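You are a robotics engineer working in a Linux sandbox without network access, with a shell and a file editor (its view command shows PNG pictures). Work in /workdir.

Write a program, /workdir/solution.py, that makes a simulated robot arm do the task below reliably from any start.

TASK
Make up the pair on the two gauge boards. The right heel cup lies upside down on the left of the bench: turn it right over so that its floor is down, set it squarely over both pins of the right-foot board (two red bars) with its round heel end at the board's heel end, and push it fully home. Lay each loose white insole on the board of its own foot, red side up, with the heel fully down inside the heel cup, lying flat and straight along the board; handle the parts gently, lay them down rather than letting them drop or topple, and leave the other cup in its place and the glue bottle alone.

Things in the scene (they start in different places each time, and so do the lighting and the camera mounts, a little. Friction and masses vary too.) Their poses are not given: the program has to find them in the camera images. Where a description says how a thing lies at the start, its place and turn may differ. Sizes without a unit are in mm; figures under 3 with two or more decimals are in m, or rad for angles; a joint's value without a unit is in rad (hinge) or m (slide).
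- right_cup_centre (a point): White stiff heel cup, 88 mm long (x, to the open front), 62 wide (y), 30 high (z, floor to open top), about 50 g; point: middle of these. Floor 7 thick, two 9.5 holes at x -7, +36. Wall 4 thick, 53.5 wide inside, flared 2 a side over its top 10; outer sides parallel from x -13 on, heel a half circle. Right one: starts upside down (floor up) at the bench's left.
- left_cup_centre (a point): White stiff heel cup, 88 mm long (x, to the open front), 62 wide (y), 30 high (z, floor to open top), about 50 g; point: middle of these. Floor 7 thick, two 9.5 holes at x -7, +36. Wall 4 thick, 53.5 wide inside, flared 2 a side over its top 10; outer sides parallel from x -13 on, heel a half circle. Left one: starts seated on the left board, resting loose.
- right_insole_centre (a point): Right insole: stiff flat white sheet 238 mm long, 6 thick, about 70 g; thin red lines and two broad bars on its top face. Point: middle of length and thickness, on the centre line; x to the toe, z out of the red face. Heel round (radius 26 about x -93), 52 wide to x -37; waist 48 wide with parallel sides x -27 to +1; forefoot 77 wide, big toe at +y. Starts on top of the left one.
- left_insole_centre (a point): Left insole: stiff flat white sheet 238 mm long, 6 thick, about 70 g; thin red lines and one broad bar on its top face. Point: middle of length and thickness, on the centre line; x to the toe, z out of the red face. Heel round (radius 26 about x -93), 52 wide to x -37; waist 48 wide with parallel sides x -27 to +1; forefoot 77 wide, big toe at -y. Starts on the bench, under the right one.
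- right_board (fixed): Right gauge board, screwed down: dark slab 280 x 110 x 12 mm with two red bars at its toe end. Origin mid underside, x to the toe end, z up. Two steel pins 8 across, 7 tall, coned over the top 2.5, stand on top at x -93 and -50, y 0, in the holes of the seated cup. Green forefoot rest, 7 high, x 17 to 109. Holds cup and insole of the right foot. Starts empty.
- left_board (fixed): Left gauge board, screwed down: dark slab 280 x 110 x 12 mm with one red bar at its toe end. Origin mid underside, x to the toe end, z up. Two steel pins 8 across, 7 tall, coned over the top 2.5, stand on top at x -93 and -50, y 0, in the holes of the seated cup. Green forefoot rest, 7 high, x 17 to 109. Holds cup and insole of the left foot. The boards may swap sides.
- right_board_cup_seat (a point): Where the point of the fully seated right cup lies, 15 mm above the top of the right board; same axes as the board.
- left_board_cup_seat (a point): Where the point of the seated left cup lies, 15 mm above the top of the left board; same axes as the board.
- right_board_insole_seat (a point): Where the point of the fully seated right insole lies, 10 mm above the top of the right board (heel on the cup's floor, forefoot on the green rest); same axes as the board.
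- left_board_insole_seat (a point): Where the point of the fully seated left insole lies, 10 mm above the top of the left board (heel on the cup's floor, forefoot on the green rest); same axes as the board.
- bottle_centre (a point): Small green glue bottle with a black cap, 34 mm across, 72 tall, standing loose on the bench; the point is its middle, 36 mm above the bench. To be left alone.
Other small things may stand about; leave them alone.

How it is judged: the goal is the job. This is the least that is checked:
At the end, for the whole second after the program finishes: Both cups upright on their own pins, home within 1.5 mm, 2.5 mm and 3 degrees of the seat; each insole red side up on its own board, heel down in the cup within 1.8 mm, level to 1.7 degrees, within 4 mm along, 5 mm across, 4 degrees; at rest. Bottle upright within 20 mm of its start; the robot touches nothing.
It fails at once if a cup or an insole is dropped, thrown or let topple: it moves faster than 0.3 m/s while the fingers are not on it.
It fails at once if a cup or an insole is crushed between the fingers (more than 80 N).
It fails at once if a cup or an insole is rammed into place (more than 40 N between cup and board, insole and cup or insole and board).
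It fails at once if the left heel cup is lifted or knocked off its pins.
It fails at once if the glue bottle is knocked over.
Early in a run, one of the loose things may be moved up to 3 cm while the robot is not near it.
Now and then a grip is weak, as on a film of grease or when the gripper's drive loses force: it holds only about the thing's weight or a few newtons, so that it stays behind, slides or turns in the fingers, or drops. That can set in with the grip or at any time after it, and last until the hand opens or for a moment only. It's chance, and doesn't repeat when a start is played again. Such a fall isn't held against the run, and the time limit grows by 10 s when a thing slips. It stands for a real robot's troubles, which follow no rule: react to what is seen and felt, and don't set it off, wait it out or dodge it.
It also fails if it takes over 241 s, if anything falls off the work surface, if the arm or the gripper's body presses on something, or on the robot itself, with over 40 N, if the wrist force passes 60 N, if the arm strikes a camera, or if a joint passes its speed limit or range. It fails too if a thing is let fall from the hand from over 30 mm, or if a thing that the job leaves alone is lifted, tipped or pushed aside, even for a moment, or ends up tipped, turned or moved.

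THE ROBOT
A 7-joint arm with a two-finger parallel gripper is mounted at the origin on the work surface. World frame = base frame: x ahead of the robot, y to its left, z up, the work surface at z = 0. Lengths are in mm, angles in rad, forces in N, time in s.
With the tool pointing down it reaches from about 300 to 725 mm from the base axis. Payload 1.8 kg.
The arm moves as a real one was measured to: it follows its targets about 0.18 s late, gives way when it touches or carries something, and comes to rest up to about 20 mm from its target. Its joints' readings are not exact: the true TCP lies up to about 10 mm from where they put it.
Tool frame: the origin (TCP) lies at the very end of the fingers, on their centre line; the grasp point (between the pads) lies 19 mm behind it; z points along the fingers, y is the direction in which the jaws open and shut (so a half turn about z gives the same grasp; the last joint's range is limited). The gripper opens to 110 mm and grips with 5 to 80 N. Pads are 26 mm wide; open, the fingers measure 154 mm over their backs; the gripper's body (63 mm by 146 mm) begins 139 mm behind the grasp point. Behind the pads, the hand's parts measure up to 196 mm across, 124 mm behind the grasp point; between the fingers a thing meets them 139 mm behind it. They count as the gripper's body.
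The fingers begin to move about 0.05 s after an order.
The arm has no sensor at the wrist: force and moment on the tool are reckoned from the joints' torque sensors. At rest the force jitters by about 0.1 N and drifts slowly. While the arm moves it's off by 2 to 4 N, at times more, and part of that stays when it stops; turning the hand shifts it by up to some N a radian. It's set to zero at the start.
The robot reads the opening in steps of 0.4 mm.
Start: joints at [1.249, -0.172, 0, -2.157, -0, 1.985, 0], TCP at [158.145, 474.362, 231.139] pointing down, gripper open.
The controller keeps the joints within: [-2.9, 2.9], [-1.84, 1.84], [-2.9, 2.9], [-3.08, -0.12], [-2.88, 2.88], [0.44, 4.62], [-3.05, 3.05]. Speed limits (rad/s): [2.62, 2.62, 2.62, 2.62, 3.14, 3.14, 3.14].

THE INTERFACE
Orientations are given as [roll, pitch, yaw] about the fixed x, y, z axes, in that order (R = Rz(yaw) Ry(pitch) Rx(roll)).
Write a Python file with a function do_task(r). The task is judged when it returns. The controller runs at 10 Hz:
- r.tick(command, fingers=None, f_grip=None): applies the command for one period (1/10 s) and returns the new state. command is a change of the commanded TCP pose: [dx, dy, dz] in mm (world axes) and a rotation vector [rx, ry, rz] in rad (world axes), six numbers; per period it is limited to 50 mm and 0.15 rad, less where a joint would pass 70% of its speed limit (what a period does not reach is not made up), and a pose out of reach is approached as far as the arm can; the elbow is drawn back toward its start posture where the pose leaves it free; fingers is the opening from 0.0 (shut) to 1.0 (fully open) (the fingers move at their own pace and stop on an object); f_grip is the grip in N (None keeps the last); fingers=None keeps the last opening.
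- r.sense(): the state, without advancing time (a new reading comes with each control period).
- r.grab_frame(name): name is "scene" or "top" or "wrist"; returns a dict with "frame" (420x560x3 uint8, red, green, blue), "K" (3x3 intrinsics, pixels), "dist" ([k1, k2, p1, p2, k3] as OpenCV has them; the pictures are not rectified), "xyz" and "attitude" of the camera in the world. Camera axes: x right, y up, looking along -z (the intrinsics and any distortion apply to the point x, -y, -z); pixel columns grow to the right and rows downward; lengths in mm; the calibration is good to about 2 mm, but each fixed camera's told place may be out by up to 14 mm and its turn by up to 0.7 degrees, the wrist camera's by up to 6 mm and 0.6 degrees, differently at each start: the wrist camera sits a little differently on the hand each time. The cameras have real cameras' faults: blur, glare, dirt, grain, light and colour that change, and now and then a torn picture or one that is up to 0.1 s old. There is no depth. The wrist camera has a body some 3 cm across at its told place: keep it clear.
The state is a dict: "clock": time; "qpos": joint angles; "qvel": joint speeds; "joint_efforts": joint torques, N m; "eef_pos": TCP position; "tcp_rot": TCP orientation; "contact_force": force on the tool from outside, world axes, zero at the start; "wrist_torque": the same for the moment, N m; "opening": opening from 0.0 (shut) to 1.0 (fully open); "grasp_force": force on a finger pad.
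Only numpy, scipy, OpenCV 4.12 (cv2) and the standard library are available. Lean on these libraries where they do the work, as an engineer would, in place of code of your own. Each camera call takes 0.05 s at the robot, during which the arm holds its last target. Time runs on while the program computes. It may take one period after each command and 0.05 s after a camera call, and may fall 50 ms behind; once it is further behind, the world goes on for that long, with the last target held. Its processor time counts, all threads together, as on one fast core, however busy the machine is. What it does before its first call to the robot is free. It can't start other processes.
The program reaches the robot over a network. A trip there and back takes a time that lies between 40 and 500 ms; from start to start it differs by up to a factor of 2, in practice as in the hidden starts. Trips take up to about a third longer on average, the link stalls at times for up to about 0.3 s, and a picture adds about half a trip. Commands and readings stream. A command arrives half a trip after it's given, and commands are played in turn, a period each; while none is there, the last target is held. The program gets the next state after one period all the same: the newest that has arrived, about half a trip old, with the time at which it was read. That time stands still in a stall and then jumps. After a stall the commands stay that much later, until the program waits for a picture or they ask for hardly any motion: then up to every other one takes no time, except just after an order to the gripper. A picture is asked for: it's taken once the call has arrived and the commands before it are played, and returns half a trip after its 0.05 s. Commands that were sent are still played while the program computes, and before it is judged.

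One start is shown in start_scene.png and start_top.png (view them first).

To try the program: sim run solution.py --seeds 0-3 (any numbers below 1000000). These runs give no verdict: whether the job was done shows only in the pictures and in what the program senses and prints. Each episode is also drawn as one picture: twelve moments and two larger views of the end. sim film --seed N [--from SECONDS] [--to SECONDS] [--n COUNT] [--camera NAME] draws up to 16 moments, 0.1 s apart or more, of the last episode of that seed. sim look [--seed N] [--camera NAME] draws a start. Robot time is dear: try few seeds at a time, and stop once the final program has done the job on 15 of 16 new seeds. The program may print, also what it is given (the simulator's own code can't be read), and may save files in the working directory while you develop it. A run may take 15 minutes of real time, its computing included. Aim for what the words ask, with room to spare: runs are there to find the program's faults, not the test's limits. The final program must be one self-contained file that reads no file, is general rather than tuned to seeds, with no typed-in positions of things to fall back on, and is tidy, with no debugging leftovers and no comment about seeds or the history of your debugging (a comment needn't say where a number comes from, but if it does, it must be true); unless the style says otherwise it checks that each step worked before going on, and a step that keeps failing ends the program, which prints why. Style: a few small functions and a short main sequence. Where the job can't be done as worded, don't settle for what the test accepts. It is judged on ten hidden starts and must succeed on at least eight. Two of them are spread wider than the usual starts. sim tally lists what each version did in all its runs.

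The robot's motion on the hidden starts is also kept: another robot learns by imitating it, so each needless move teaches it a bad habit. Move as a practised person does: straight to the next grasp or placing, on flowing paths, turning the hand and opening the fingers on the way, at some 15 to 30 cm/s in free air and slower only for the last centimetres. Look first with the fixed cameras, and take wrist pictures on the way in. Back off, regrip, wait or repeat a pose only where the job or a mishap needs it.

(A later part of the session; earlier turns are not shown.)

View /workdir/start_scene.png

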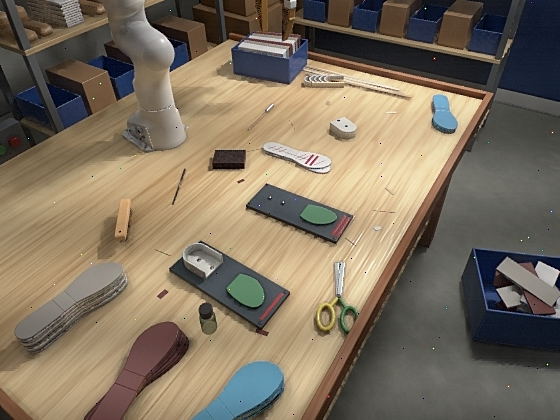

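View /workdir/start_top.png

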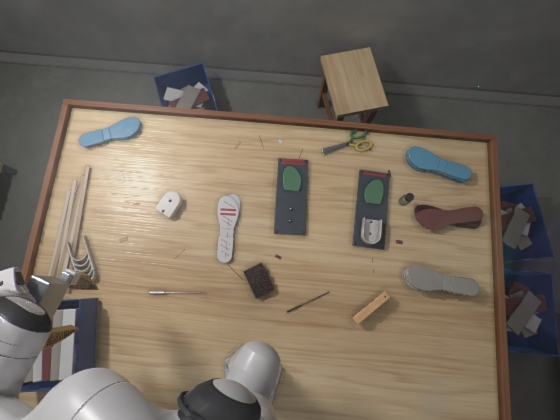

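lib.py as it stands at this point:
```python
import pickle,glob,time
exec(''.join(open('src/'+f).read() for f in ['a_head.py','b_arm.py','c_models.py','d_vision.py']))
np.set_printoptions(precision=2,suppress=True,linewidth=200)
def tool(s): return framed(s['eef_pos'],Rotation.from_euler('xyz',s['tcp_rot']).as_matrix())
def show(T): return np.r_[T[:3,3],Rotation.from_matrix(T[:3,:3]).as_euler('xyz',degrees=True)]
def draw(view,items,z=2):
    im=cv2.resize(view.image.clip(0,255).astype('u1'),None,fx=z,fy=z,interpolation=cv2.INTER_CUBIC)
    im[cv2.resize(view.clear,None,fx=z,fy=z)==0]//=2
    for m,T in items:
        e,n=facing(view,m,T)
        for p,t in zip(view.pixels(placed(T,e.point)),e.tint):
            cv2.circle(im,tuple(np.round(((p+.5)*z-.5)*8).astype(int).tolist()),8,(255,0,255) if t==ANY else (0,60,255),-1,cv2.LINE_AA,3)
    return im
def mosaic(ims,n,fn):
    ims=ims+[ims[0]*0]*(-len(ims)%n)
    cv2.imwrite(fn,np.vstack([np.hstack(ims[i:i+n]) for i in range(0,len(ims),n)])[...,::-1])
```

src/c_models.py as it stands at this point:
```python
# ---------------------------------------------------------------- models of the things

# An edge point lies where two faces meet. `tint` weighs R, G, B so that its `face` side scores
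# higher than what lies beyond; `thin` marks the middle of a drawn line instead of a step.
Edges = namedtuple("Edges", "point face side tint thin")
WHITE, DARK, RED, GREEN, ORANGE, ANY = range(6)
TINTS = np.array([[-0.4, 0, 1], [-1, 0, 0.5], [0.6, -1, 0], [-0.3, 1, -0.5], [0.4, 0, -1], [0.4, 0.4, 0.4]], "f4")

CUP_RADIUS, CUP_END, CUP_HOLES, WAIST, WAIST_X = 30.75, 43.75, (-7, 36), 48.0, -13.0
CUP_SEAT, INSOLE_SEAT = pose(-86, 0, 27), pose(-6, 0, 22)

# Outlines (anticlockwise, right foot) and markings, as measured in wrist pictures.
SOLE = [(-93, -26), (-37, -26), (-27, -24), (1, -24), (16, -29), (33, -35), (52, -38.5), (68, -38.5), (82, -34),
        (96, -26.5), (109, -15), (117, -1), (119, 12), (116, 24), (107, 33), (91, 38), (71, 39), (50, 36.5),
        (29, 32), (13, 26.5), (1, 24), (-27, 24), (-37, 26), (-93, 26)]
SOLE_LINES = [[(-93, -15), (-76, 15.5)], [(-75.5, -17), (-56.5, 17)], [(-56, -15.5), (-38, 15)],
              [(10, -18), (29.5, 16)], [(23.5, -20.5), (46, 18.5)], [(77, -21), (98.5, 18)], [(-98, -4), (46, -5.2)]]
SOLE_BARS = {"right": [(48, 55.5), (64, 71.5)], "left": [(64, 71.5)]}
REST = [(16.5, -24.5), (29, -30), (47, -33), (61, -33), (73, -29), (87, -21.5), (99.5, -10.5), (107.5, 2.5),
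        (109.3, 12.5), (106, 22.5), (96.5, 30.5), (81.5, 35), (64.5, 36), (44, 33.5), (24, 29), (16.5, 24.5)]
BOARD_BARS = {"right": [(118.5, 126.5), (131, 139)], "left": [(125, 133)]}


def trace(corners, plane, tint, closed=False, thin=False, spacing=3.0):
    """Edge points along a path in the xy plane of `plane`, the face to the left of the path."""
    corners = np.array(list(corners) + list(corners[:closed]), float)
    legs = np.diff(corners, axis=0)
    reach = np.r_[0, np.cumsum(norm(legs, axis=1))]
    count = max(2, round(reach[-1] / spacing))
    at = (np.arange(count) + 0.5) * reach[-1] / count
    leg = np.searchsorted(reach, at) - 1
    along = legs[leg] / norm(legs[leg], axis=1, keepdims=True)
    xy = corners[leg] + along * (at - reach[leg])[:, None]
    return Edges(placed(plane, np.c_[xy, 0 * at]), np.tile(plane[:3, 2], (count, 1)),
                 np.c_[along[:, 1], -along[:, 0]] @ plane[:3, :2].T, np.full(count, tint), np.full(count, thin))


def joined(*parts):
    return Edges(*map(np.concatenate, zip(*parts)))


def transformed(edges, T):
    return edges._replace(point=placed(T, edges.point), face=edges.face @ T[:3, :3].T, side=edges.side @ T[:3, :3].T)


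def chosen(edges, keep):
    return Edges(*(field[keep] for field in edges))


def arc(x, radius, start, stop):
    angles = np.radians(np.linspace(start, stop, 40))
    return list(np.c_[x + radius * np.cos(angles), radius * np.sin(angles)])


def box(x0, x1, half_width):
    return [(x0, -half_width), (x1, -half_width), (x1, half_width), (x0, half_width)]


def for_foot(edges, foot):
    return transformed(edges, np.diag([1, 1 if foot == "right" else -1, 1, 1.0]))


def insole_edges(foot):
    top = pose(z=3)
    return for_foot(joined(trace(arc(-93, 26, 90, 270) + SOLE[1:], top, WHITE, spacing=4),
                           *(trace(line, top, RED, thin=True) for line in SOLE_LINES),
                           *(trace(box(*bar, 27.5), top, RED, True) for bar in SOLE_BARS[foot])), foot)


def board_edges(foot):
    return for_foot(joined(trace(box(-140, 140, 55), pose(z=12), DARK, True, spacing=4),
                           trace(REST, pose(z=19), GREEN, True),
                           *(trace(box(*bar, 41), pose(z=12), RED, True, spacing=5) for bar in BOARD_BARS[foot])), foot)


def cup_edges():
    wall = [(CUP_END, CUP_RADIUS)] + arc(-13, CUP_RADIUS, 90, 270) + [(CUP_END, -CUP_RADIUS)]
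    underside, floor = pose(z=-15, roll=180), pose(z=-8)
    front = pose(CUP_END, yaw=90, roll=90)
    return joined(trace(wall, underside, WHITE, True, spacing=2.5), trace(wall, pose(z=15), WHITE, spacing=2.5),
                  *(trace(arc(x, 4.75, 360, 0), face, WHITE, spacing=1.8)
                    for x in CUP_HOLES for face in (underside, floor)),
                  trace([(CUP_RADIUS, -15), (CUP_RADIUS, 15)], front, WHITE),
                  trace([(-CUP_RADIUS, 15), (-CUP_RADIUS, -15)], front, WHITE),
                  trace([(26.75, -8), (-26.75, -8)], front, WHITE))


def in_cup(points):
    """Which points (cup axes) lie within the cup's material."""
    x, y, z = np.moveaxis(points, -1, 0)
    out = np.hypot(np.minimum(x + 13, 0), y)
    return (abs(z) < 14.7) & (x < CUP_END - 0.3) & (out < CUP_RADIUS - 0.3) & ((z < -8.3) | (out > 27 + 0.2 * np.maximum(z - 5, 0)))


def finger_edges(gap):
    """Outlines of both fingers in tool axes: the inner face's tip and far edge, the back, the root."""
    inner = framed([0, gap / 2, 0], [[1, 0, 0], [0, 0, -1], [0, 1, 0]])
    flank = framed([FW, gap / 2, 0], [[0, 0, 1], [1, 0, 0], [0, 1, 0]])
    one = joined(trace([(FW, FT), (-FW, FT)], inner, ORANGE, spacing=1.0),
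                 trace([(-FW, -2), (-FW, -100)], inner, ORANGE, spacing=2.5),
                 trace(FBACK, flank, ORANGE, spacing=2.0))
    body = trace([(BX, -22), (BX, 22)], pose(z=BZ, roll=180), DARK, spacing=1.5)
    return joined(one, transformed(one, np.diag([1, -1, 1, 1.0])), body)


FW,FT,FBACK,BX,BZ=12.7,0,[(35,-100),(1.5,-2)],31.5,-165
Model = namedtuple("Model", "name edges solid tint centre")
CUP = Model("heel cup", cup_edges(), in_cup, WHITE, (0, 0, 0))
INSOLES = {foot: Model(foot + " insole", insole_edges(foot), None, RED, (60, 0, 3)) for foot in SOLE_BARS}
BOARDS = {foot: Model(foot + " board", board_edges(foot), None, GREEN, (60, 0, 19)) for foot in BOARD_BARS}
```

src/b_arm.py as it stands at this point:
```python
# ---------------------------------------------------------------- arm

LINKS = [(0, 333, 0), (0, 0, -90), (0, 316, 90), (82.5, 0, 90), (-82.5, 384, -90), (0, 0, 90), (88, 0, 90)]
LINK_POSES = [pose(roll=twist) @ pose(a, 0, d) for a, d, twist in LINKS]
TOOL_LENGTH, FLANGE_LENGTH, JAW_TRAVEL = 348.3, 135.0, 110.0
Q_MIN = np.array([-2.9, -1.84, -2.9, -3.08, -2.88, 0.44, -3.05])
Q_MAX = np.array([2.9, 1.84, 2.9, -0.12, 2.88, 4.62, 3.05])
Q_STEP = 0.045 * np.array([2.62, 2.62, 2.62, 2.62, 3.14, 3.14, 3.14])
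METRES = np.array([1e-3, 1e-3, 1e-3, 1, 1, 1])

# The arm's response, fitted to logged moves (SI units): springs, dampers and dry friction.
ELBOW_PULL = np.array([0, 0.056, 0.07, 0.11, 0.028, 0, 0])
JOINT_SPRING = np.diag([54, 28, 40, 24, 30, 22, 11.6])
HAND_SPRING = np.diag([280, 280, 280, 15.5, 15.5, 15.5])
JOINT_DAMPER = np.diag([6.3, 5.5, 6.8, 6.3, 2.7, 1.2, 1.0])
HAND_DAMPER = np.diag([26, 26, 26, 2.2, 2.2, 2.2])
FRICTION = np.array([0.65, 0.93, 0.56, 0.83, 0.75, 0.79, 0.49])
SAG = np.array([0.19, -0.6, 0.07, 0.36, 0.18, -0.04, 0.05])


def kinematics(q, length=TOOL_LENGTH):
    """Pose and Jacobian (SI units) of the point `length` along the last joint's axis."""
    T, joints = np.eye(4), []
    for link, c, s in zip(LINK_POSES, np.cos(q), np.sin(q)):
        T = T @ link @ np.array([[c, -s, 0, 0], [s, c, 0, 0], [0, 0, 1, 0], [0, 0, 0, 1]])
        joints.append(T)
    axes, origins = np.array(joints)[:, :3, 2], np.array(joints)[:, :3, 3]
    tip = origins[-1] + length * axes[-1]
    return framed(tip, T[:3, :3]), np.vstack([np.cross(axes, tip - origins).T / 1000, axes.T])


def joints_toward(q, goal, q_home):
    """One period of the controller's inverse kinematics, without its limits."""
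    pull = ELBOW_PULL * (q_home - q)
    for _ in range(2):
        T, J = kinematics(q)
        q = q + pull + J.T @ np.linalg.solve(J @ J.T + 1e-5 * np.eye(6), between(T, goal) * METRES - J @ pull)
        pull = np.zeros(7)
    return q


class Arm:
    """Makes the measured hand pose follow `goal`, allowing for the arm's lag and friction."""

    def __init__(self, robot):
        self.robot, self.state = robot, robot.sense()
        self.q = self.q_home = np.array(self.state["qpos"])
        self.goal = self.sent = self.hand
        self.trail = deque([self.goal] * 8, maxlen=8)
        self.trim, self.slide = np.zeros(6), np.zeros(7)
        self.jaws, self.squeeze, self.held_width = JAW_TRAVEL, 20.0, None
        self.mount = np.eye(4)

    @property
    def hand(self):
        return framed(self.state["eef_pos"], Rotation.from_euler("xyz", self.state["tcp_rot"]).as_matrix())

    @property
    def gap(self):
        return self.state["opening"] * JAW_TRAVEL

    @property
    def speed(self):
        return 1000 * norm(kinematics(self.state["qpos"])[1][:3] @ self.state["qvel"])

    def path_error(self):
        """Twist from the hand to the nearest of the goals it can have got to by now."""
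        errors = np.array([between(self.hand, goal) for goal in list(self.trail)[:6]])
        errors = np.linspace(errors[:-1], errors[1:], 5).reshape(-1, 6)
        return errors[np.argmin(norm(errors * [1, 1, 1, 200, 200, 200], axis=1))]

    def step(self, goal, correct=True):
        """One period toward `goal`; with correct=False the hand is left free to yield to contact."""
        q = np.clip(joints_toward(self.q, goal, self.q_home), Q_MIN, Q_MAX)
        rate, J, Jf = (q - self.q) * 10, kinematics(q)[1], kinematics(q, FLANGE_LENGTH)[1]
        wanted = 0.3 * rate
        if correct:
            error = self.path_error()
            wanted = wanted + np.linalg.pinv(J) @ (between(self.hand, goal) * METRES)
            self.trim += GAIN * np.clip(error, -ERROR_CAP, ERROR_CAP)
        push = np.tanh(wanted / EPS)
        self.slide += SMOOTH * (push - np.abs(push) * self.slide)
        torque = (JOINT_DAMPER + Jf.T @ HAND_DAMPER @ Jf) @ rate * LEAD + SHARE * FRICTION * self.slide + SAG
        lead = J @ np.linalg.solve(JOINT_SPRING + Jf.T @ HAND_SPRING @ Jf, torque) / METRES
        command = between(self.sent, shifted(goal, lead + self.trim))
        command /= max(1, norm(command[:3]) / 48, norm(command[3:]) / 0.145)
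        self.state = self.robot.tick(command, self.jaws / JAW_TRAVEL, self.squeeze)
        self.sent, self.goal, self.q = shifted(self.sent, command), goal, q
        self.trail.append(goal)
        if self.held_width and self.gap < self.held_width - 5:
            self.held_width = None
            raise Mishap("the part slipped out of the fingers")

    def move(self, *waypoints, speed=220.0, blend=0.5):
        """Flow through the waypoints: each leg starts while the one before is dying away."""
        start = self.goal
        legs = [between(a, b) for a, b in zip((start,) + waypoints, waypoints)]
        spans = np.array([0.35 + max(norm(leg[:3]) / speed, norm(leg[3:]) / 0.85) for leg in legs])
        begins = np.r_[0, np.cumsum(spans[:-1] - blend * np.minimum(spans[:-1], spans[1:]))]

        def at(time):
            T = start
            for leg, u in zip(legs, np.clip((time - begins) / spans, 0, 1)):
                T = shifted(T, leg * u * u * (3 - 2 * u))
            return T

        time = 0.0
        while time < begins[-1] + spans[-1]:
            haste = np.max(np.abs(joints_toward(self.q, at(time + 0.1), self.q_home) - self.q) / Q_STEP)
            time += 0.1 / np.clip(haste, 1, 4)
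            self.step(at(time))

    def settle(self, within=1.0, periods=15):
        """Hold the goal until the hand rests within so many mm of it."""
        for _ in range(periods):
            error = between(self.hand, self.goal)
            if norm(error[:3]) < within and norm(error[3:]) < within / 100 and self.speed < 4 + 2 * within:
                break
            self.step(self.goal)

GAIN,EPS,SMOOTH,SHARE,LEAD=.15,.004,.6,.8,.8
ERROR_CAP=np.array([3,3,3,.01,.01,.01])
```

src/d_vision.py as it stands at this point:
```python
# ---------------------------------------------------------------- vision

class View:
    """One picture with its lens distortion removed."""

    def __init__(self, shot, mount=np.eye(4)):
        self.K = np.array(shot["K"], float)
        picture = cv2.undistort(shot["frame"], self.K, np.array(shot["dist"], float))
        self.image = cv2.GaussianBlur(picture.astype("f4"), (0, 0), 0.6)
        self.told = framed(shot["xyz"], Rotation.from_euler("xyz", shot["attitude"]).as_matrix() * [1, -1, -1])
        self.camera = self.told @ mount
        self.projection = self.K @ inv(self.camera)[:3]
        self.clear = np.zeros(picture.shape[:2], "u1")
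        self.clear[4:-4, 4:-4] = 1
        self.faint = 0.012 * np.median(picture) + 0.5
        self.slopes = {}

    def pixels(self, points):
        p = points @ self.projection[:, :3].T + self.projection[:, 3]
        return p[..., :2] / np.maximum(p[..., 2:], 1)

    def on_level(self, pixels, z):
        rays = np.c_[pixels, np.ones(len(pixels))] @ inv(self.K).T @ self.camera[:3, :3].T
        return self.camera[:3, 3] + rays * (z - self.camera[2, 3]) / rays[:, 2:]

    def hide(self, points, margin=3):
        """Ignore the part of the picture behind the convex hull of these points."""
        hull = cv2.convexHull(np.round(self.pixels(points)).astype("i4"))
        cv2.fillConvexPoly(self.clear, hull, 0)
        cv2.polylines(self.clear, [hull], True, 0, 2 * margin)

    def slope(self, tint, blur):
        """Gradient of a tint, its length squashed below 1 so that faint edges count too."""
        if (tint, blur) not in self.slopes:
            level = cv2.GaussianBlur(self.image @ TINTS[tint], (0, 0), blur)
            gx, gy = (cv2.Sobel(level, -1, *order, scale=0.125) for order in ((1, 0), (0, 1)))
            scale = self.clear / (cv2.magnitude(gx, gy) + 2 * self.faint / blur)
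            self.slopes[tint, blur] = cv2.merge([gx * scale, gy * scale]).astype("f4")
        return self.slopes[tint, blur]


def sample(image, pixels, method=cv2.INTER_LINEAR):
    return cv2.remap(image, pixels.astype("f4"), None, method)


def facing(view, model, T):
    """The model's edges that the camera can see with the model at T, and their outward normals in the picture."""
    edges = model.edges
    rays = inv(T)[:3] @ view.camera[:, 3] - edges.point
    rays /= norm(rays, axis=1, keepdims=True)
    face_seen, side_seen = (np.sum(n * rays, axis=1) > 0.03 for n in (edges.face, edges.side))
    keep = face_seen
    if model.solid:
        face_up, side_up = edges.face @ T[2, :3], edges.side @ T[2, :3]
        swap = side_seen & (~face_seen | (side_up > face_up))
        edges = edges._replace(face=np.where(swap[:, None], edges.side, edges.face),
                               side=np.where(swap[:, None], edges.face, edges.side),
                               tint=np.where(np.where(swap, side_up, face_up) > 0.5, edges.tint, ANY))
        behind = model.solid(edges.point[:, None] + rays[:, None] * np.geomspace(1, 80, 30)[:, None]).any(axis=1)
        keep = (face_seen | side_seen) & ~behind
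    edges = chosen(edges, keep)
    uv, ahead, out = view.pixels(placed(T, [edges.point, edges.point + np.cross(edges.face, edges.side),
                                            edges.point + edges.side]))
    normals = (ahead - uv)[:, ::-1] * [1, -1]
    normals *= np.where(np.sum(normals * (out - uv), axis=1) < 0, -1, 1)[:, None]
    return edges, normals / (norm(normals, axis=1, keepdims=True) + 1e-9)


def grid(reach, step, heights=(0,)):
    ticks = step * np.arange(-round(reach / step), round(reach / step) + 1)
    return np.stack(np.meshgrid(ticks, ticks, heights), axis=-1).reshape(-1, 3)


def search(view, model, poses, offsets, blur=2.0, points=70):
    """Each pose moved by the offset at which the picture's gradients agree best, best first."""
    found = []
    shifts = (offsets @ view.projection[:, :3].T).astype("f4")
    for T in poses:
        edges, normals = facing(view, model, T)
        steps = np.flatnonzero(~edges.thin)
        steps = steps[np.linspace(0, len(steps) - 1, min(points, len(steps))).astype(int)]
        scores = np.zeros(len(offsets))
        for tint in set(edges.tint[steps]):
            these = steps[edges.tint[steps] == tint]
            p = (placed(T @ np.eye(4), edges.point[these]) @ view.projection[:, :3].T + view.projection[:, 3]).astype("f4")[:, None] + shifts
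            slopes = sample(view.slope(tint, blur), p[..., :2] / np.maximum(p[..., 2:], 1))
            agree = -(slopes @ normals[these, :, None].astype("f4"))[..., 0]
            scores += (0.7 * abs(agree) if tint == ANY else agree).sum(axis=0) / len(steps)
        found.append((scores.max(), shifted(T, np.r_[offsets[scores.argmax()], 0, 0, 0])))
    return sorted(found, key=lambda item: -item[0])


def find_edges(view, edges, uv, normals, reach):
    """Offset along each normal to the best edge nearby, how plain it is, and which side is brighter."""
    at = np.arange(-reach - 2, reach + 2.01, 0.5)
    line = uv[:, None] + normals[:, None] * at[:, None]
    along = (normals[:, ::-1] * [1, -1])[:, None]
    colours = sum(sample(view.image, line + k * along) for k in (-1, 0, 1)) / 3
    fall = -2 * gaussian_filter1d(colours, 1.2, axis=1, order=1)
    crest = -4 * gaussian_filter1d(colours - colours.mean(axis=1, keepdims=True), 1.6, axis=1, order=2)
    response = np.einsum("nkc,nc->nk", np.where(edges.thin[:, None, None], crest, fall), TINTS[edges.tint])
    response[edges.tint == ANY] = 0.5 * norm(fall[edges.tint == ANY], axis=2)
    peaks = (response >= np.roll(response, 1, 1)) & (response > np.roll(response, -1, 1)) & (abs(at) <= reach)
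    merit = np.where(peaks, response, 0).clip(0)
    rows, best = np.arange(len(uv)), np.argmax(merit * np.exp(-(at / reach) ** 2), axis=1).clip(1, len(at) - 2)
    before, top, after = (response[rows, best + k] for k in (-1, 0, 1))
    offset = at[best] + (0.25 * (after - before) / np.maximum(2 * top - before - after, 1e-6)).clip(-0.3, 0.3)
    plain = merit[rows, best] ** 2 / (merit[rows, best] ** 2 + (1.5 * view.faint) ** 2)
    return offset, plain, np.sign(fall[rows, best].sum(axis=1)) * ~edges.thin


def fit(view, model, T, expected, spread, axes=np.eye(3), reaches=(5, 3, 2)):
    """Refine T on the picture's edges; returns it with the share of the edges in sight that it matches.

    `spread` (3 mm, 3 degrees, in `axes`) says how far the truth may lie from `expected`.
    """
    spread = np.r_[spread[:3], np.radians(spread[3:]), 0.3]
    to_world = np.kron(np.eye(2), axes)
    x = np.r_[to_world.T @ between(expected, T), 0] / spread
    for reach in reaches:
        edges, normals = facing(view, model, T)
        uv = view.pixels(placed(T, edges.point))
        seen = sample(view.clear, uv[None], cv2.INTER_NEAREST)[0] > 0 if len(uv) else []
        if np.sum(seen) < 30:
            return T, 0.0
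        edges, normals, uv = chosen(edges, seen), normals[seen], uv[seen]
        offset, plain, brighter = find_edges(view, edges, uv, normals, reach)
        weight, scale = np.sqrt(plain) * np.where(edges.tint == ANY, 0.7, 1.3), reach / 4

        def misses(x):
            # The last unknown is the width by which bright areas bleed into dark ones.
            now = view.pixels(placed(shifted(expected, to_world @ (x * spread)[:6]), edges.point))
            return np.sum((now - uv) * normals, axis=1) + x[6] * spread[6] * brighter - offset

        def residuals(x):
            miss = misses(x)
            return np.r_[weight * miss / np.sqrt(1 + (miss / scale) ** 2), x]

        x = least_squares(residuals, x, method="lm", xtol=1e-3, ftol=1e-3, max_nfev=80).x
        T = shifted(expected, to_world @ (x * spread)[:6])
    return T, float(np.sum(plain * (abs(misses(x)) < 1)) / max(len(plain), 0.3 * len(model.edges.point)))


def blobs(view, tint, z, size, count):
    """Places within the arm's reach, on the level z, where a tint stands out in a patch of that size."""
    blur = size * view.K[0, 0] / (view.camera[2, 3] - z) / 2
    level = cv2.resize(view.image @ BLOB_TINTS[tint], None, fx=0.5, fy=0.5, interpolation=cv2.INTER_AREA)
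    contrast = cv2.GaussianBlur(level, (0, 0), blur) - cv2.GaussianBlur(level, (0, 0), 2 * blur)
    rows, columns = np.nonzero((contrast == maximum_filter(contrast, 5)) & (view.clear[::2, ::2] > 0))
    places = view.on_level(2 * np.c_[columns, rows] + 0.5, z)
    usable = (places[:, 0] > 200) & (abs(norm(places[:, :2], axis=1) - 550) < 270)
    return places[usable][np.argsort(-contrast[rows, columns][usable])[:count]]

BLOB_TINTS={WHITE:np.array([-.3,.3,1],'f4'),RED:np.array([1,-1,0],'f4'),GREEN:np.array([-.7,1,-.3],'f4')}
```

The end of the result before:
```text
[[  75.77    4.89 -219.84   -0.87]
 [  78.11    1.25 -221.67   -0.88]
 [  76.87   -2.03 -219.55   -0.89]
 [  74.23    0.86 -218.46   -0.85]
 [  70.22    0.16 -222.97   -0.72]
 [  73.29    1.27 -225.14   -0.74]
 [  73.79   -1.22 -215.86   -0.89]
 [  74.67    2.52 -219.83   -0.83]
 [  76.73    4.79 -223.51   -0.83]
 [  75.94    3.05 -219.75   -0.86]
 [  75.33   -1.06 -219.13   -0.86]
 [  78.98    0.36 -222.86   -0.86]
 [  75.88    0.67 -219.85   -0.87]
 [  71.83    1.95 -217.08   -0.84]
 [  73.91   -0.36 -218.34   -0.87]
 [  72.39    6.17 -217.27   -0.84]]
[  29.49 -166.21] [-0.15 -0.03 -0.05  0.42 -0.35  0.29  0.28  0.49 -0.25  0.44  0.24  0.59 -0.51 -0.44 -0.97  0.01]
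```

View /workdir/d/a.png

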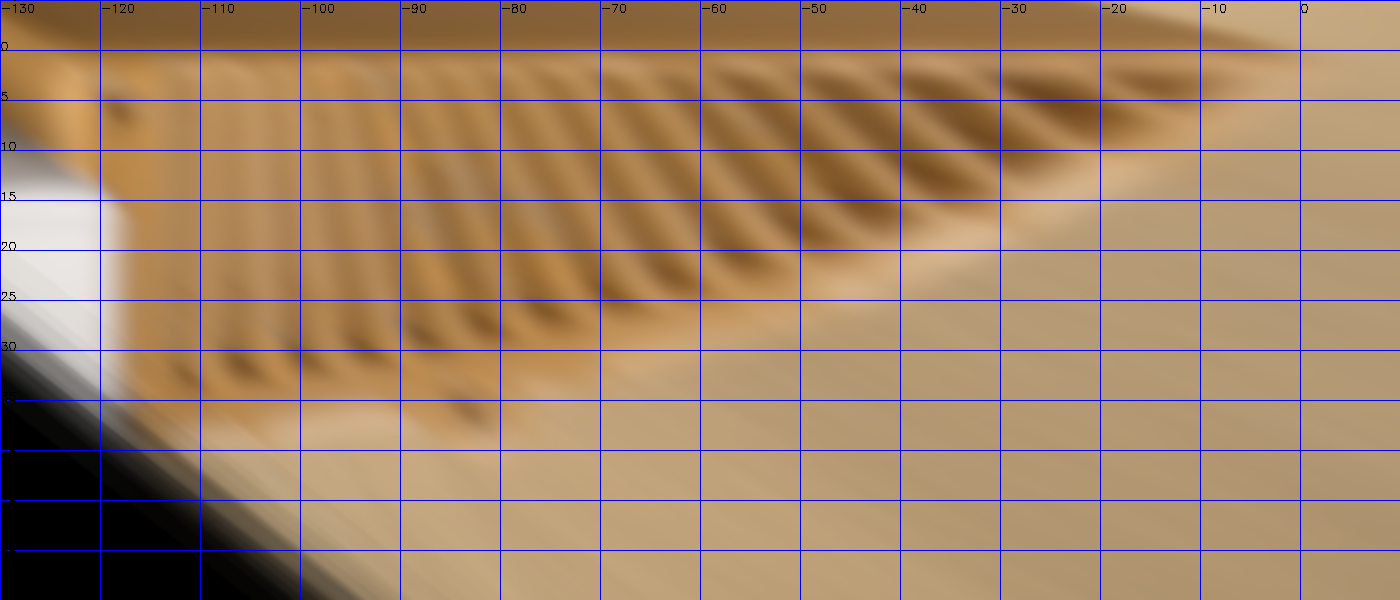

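```bash
cd /workdir; python3 - <<'E'
s=open('src/c_models.py').read()
a=s.index('def finger_edges');b=s.index('Model = namedtuple')
s=s[:a]+'''def hand_edges(gap):
    """What the wrist camera sees of the hand, in tool axes: both fingers' outlines and the body's edge."""
    inner = framed([0, gap / 2, 0], [[1, 0, 0], [0, 0, -1], [0, 1, 0]])
    flank = framed([PAD, gap / 2, 0], [[0, 0, 1], [1, 0, 0], [0, 1, 0]])
    finger = joined(trace([(PAD, 0), (-PAD, 0)], inner, ORANGE, spacing=1.0),
                    trace([(-PAD, -2), (-PAD, -100)], inner, ORANGE, spacing=2.5),
                    trace(FINGER_BACK, flank, ORANGE))
    body = trace([(BODY_EDGE[0], -22), (BODY_EDGE[0], 22)], pose(z=BODY_EDGE[1], roll=180), DARK, spacing=1.5)
    return joined(finger, transformed(finger, np.diag([1, -1, 1, 1.0])), body)


'''+s[b:]
s=s.replace('''"left": [(125, 133)]}
''','''"left": [(125, 133)]}
PAD, BODY_EDGE = 12.7, (29.5, -166.2)
FINGER_BACK = [(33.3, -74), (30.5, -60), (26, -45), (20, -30), (15, -20), (9.5, -10), (4, -2)]
''')
open('src/c_models.py','w').write(s)

s=open('src/b_arm.py').read()
s=s[:s.index('class Arm')]+'''def leg_between(A, B):
    """Like `between`, but turning the way that keeps the last joint within its range."""
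    leg = between(A, B)
    bearings = [heading(T[:3, 3]) for T in (A, B)]
    wrists = [(heading(T[:3, 1]) + 270 - bearing) % 360 for T, bearing in zip((A, B), bearings)]
    turn = wrists[1] - wrists[0] + bearings[1] - bearings[0]
    if abs(turn) > 120 and turn * leg[5] < 0:
        leg[3:] *= 1 - 2 * np.pi / norm(leg[3:])
    return leg


class Arm:
    """Makes the measured hand pose follow `goal`, allowing for the arm's lag and friction."""

    def __init__(self, robot):
        self.robot, self.state = robot, robot.sense()
        self.q = self.q_home = np.array(self.state["qpos"])
        self.goal = self.sent = self.hand
        self.trail = deque([self.goal], maxlen=8)
        self.trim, self.trim_under_way, self.sliding = np.zeros(6), np.zeros(6), np.zeros(7)
        self.jaws, self.squeeze, self.held_width = JAW_TRAVEL, 20.0, None

    @property
    def hand(self):
        return framed(self.state["eef_pos"], Rotation.from_euler("xyz", self.state["tcp_rot"]).as_matrix())

    @property
    def gap(self):
        return self.state["opening"] * JAW_TRAVEL

    @property
    def force(self):
        return np.array(self.state["contact_force"])

    def can_reach(self, *poses):
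        """Whether the hand can pass through these poses with room left in every joint."""
        q, here = self.q, self.goal
        for there in poses:
            leg = leg_between(here, there)
            for share in np.linspace(0.07, 1.2, 17).clip(max=1):
                q = joints_toward(q, shifted(here, leg * share), self.q_home)
                if np.any(q < Q_MIN + 0.07) or np.any(q > Q_MAX - [0.1, 0.1, 0.1, 0.7, 0.1, 0.1, 0.1]):
                    return False
            here = there
        return True

    def retrim(self):
        """Integrate the hand's distance from the recent path, less the correction still under way."""
        errors = np.array([between(self.hand, goal) for goal in [*self.trail, self.goal]])
        errors = np.linspace(errors[:-1], errors[1:], 5).reshape(-1, 6)
        error = errors[np.argmin(norm(errors * [1, 1, 1, 200, 200, 200], axis=1))]
        change = 0.22 * (np.clip(error, -TRIM_STEP, TRIM_STEP) - 1.3 * self.trim_under_way)
        self.trim_under_way = 0.67 * self.trim_under_way + change
        self.trim += change

    def step(self, goal, correct=True):
        """One period toward `goal`; with correct=False the hand is left to yield to what it touches."""
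        q = np.clip(joints_toward(self.q, goal, self.q_home), Q_MIN, Q_MAX)
        rate, J, Jf = (q - self.q) * 10, kinematics(q)[1], kinematics(q, FLANGE_LENGTH)[1]
        wanted = 0.85 * rate
        if correct:
            self.retrim()
            wanted += np.linalg.pinv(J) @ (between(self.hand, goal) * METRES * [1, 1, 1, 0.35, 0.35, 0.35])
        self.trim *= 1 - 0.08 * min(1, 2 * norm(rate))
        push = np.tanh(wanted / 0.0015)
        self.sliding += 0.8 * (push - abs(push) * self.sliding)
        torque = 0.6 * (JOINT_DAMPER + Jf.T @ HAND_DAMPER @ Jf) @ rate + 0.88 * FRICTION * self.sliding + SAG
        lead = J @ np.linalg.solve(JOINT_SPRING + Jf.T @ HAND_SPRING @ Jf, torque) / METRES
        command = between(self.sent, shifted(goal, lead + self.trim))
        command /= max(1, norm(command[:3]) / 48, norm(command[3:]) / 0.145)
        self.state = self.robot.tick(command, self.jaws / JAW_TRAVEL, self.squeeze)
        self.sent, self.goal, self.q = shifted(self.sent, command), goal, q
        self.trail.append(goal)
        if self.held_width and self.gap < self.held_width - 5:
            self.held_width = None
            raise Mishap("it slipped out of the fingers")

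    def move(self, *waypoints, speed=240.0, blend=0.5):
        """Flow through the waypoints: each leg starts while the one before is dying away."""
        start, force = self.goal, self.force
        legs = [leg_between(a, b) for a, b in zip((start,) + waypoints, waypoints)]
        spans = np.array([0.35 + max(norm(leg[:3]) / speed, norm(leg[3:]) / 0.85) for leg in legs])
        begins = np.r_[0, np.cumsum(spans[:-1] - blend * np.minimum(spans[:-1], spans[1:]))]

        def at(time):
            T = start
            for leg, u in zip(legs, np.clip((time - begins) / spans, 0, 1)):
                T = shifted(T, leg * u * u * (3 - 2 * u))
            return T

        time = 0.0
        while time < begins[-1] + spans[-1]:
            haste = np.max(abs(joints_toward(self.q, at(time + 0.1), self.q_home) - self.q) / Q_STEP)
            time += 0.1 / np.clip(haste, 1, 4)
            self.step(at(time))
            if norm(self.force - force) > 22:
                self.relax()
                raise Mishap("the hand ran into something")

    def settle(self, within, periods=20):
        """Hold the goal until the hand rests within so many mm of it."""
        for _ in range(periods):
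            error = between(self.hand, self.goal)
            speed = 1000 * norm(kinematics(self.state["qpos"])[1][:3] @ self.state["qvel"])
            if norm(error[:3]) < within and norm(error[3:]) < 0.004 + within / 200 and speed < 4 + 2 * within:
                return
            self.step(self.goal)
        if norm(error[:3]) > 8 or norm(error[3:]) > 0.03:
            # The controller has dropped part of a command: make it up.
            self.sent = shifted(self.sent, -error)

    def press(self, depth, force, speed=18.0):
        """Lower the hand by at most `depth` until it meets `force`; returns whether it did."""
        readings, touching = [self.force[2]], False
        for _ in range(round(10 * depth / speed)):
            self.step(raised(self.goal, -speed / 10), correct=not touching)
            felt = self.force[2] - np.median(readings[:5])
            touching = felt > 3
            if felt > force:
                return True
            readings.append(self.force[2])
        return False

    def relax(self):
        """Take the place where the hand is for its goal, so that it stops pushing."""
        self.goal = self.hand
        self.q = joints_toward(self.q, self.goal, self.q)
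        self.trail.append(self.goal)
        for _ in range(2):
            self.step(self.goal, correct=False)

    def grip(self, width, force):
        self.jaws, self.squeeze = 0.0, force
        gaps = deque(maxlen=2)
        for _ in range(25):
            self.step(self.goal, correct=False)
            gaps.append(self.gap)
            if self.gap < width - 5 or (self.state["grasp_force"] > 0.6 * force and np.ptp(gaps) < 0.5):
                break
        if abs(self.gap - width) > 2.5:
            raise Mishap(f"the fingers closed to {self.gap:.0f} mm instead of {width:.0f}")
        self.held_width = width

    def release(self, gap):
        self.jaws, self.held_width = gap, None
        start = self.gap
        for _ in range(15):
            if self.gap > min(start + 6, gap - 1):
                break
            self.step(self.goal, correct=False)


'''
s=s.replace('METRES = np','TRIM_STEP = np.array([2, 2, 2, 0.007, 0.007, 0.007])\nMETRES = np')
open('src/b_arm.py','w').write(s)

s=open('src/d_vision.py').read()
s=s[:s.index('\nBLOB_TINTS=')]+'''

def spot(view, model, rests, loose=False):
    """Find a model anywhere in the picture, lying in one of the poses `rests` turned any way."""
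    pixel = (view.camera[2, 3] - 20) / view.K[0, 0]
    turn = 15 if model is CUP else 6
    found = []
    for place in blobs(view, model.tint, placed(rests[0], model.centre)[2], 22 if model is CUP else 14, 6):
        for rest in rests:
            under = pose(*-placed(rest, model.centre)[:2]) @ rest
            poses = [pose(*place[:2], yaw=yaw) @ under for yaw in range(0, 360, turn)]
            found += search(view, model, poses, grid(16, 4), max(1.0, 4 / pixel), 50)[:2]
    spread = [20, 20, 10, 8, 8, 15] if loose else [20, 20, 3, 0.7, 0.7, 15]
    fits = [fit(view, model, T, T, spread, reaches=(1.5 + 5 / pixel, 1.5 + 2 / pixel, 2))
            for _, T in sorted(found, key=lambda item: -item[0])[:5]]
    return max(fits, key=lambda item: item[1], default=(None, 0.0))


def pinpoint(view, model, guess, reach, turn, lean=0.7):
    """Find a resting model in a wrist picture, within `reach` mm and `turn` degrees of a guess."""
    step = 8 if model is CUP else 2.5
    poses = [shifted(guess, np.r_[0, 0, 0, 0, 0, np.radians(yaw)])
             for yaw in step * np.arange(-round(turn / step), round(turn / step) + 1)]
    fits = [fit(view, model, T, T, [8, 8, 6, lean, lean, 6], reaches=(6, 3, 2))
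            for _, T in search(view, model, poses, grid(reach, 3), 2.5)[:2]]
    return max(fits, key=lambda item: item[1])


def in_hand(view, model, held):
    """Where the held model is in the hand; the jaws leave it free only to slide and to turn about their axis."""
    hand, axes = view.hand, view.hand[:3, :3]
    best = fit(view, model, hand @ held, hand @ held, [3, 0.6, 2, 0.5, 2, 0.5], axes)
    if best[1] < SURE:
        slides = grid(18, 3)[:, [0, 2, 1]] @ axes.T
        turned = [hand @ pose(pitch=angle) @ held for angle in range(-90, 91, 5)]
        fits = [fit(view, model, T, T, [5, 0.6, 5, 1, 5, 1], axes) for _, T in search(view, model, turned, slides)[:3]]
        best = max(fits + [(best[0], best[1] + 0.05)], key=lambda item: item[1])
    return inv(hand) @ best[0], best[1]


class Eyes:
    """The cameras, with the wrist camera's true mount worked out from the hand it sees."""

    def __init__(self, arm):
        self.arm = arm
        for _ in range(3):
            view = View(arm.robot.grab_frame("wrist"))
            self.hand_in_camera = inv(view.told) @ arm.hand
            model = Model("hand", transformed(hand_edges(arm.gap), self.hand_in_camera), None, None, None)
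            T = search(view, model, [view.told], grid(8, 1, range(-6, 7, 2)) @ arm.hand[:3, :3].T, 1.5, 120)[0][1]
            T, match = fit(view, model, T, view.told, [3, 3, 3, 0.3, 0.3, 0.3])
            self.mount = inv(T) @ view.told
            if match > SURE:
                break

    def look(self, camera="wrist"):
        shot = self.arm.robot.grab_frame(camera)
        self.arm.state = self.arm.robot.sense()
        if camera != "wrist":
            return View(shot)
        view = View(shot, self.mount)
        view.hand = view.told @ self.hand_in_camera
        for side in (-1, 1):
            outline = [(0, 0), (0, -140), (45, -140), (45, -118)] + FINGER_BACK
            view.hide(placed(view.hand, [(x, side * (self.arm.gap / 2 + y), z) for y, z in outline for x in (-PAD, PAD)]))
        view.hide(placed(view.hand, [(x, y, BODY_EDGE[1]) for x in (0, BODY_EDGE[0]) for y in (-90, 90)]))
        return view


'''
s=s.replace('class View:','''SURE, FOUND = 0.6, 0.35  # shares of a model's edges that a fit has to match
BLOB_TINTS = {WHITE: np.float32([-0.3, 0.3, 1]), RED: np.float32([1, -1, 0]), GREEN: np.float32([-0.7, 1, -0.3])}


class View:''').replace("placed(T @ np.eye(4), ","placed(T, ")
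open('src/d_vision.py','w').write(s)
E
cat > t3.py <<'E'
from lib import *
S=[pickle.load(open(f,'rb')) for f in sorted(glob.glob('d/p1*.pkl'))]
import sys
cam=sys.argv[1];ims=[]
for o in S:
    v=View(o[cam][0]);t=time.time();it=[];r=[]
    for m,rest in ((BOARDS['right'],pose()),(BOARDS['left'],pose()),(INSOLES['right'],pose(z=9)),(CUP,pose(z=15,pitch=180))):
        T,q=spot(v,m,[rest]);it.append((m,T));r.append('%s %.2f'%(show(T)[[0,1,2,5]].round(),q))
        if m is not CUP and m.tint==GREEN and len(it)==2:
            for mm,TT in it: v.hide(placed(TT,[(x,y,20) for x,y in box(-140,140,55)]),1)
    print(*r,round(time.time()-t,2));ims.append(draw(v,it,3)[330:900,200:1400] if cam=='top' else draw(v,it,3)[250:1000,400:1300])
mosaic([cv2.resize(i,None,fx=.55,fy=.55,interpolation=cv2.INTER_AREA) for i in ims],3,'d/a.png')
E
python3 t3.py scene; python3 t3.py top
```

View /workdir/d/a.png

```text
[ 481. -219.    1.    6.] 0.67 [ 480. -214.   -0.    7.] 0.68 [623. -28.   9.   4.] 0.24 [527. 366.  14. -79.] 0.48 0.87
[ 558. -218.    0.   -6.] 0.70 [634.   2.  -1.  -6.] 0.71 [ 278. -649.    9.  -92.] 0.19 [ 417.  693.   15. -179.] 0.42 0.79
[ 477. -269.    2.    3.] 0.72 [ 478. -270.    3.    3.] 0.66 [ 521. -431.    9.   90.] 0.17 [635. 215.  15. -22.] 0.48 0.8
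[ 516. -297.    1.    1.] 0.61 [ 512. -293.   -2.    3.] 0.65 [664. -64.   9.   1.] 0.26 [558.  76.  15. 178.] 0.42 0.88
[ 471. -411.    2.   -3.] 0.66 [ 470. -410.   -0.   -3.] 0.77 [ 702. -103.    9.   -1.] 0.28 [503. 236.  15.  27.] 0.55 0.85
[ 520. -226.    1.   -4.] 0.73 [611. -11.   0.  -6.] 0.74 [ 511. -324.    9.   -2.] 0.16 [393. 680.  15. 178.] 0.46 0.84
[ 520. -209.    1.   -2.] 0.68 [646. -51.  -1.  -0.] 0.64 [ 757. -195.    9.  140.] 0.16 [ 239.  663.   15. -149.] 0.72 0.84
[ 486. -170.    2.   -4.] 0.64 [ 485. -168.    1.   -4.] 0.74 [197. 463.   9.  90.] 0.23 [238. 682.  15.  32.] 0.56 0.82
[ 479. -295.    1.    4.] 0.71 [ 526. -109.    1.   -5.] 0.75 [ 501. -415.    9.   81.] 0.23 [236. 688.  15. -65.] 0.51 0.8
[ 537. -271.    1.   -2.] 0.61 [ 541. -272.    2.   -1.] 0.61 [ 507. -367.    9.   -0.] 0.20 [ 280.  615.   15. -144.] 0.63 0.81
[536. -50.  -2.   5.] 0.72 [ 493. -205.    2.    4.] 0.72 [ 591. -131.    9.  173.] 0.20 [ 278. -663.   15. -123.] 0.37 0.8
[ 494. -394.    2.   -5.] 0.64 [520.  -1.  -0.  -7.] 0.66 [ 582.  129.    9. -167.] 0.32 [ 427.  644.   15. -180.] 0.53 0.81
[609. -28.  -1.   3.] 0.70 [ 483. -351.    2.    5.] 0.69 [ 612. -128.   10.    2.] 0.22 [719. 233.  15.  45.] 0.41 0.8
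[ 461. -371.    2.   -5.] 0.73 [ 460. -371.    0.   -5.] 0.70 [ 598. -151.    9.   -0.] 0.26 [546. 264.  15. -51.] 0.54 0.81
[566. -17.   0.  -7.] 0.67 [ 591. -251.   -1.   -1.] 0.68 [301. 485.   8. 174.] 0.20 [464. 176.  15.  16.] 0.55 0.84
[ 579. -337.    1.   -3.] 0.63 [ 499. -182.    0.   -6.] 0.69 [ 465. -275.    9.  178.] 0.17 [494. 282.  15. -71.] 0.59 0.82
[546.  17.  -1.  -1.] 0.81 [ 461. -190.   -3.    6.] 0.91 [560. 232.   9.  31.] 0.69 [514. 378.  15.  91.] 0.74 0.77
[ 573. -223.    3.   -6.] 0.86 [653.  -6.   2.  -6.] 0.89 [600. 245.  10.  -5.] 0.82 [560. 363.  15. 152.] 0.80 0.75
[ 493. -275.    2.    3.] 0.85 [664.  13.   3.  -7.] 0.88 [632. 216.  10. -15.] 0.76 [490. 358.  15. 144.] 0.74 0.75
[595. -40.   2.  -4.] 0.84 [ 512. -297.    4.    1.] 0.91 [626.  96.  10.   5.] 0.74 [436. 425.  15. 115.] 0.70 0.74
[ 464. -398.   -0.   -4.] 0.67 [ 464. -398.    0.   -4.] 0.85 [443. 250.   8.  15.] 0.72 [490. 482.  15. 122.] 0.75 0.75
[ 519. -225.   -2.   -5.] 0.85 [612. -16.  -1.  -6.] 0.90 [520. 249.   8.  31.] 0.79 [457. 518.  15. 164.] 0.77 0.72
[ 515. -212.    1.   -2.] 0.80 [642. -57.   1.  -1.] 0.88 [534.  92.  10.   3.] 0.74 [614. 301.  16. 104.] 0.66 0.76
[592. -23.   1.   5.] 0.86 [ 489. -175.   -0.   -3.] 0.91 [636. 194.  10. -12.] 0.73 [539. 312.  15. 145.] 0.79 0.73
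[ 469. -302.   -2.    4.] 0.83 [ 516. -119.   -1.   -5.] 0.91 [595.  92.   9.  -6.] 0.74 [460. 325.  16.  92.] 0.71 0.77
[ 512. -261.    2.   -2.] 0.83 [549. -10.   2.   4.] 0.91 [549. 158.  10.   6.] 0.78 [477. 454.  15. 131.] 0.73 0.75
[557. -55.   1.   6.] 0.80 [ 512. -204.    1.    4.] 0.84 [653. 196.   9.  18.] 0.56 [462. 319.  16. 100.] 0.65 0.73
[ 485. -377.    2.   -5.] 0.80 [514.  16.  -0.  -6.] 0.87 [ 487. -472.    9.  174.] 0.15 [564. 138.  15.  16.] 0.63 0.81
[613. -27.   2.   4.] 0.79 [ 486. -344.    3.    5.] 0.89 [648. 250.   9.  -3.] 0.70 [470. 452.  15. 108.] 0.72 0.78
[ 525. -105.    0.   -6.] 0.86 [ 442. -350.   -1.   -5.] 0.87 [552.  77.   8.  -5.] 0.81 [551. 271.  15. 129.] 0.75 0.78
[576.  -2.   2.  -7.] 0.83 [ 606. -242.    3.   -3.] 0.90 [460. 216.  10.  15.] 0.81 [402. 477.  16. 134.] 0.72 0.76
[ 575. -325.    1.   -2.] 0.82 [ 494. -172.    1.   -6.] 0.89 [543. 138.   9.  15.] 0.76 [493. 279.  15. 109.] 0.70 0.72
```

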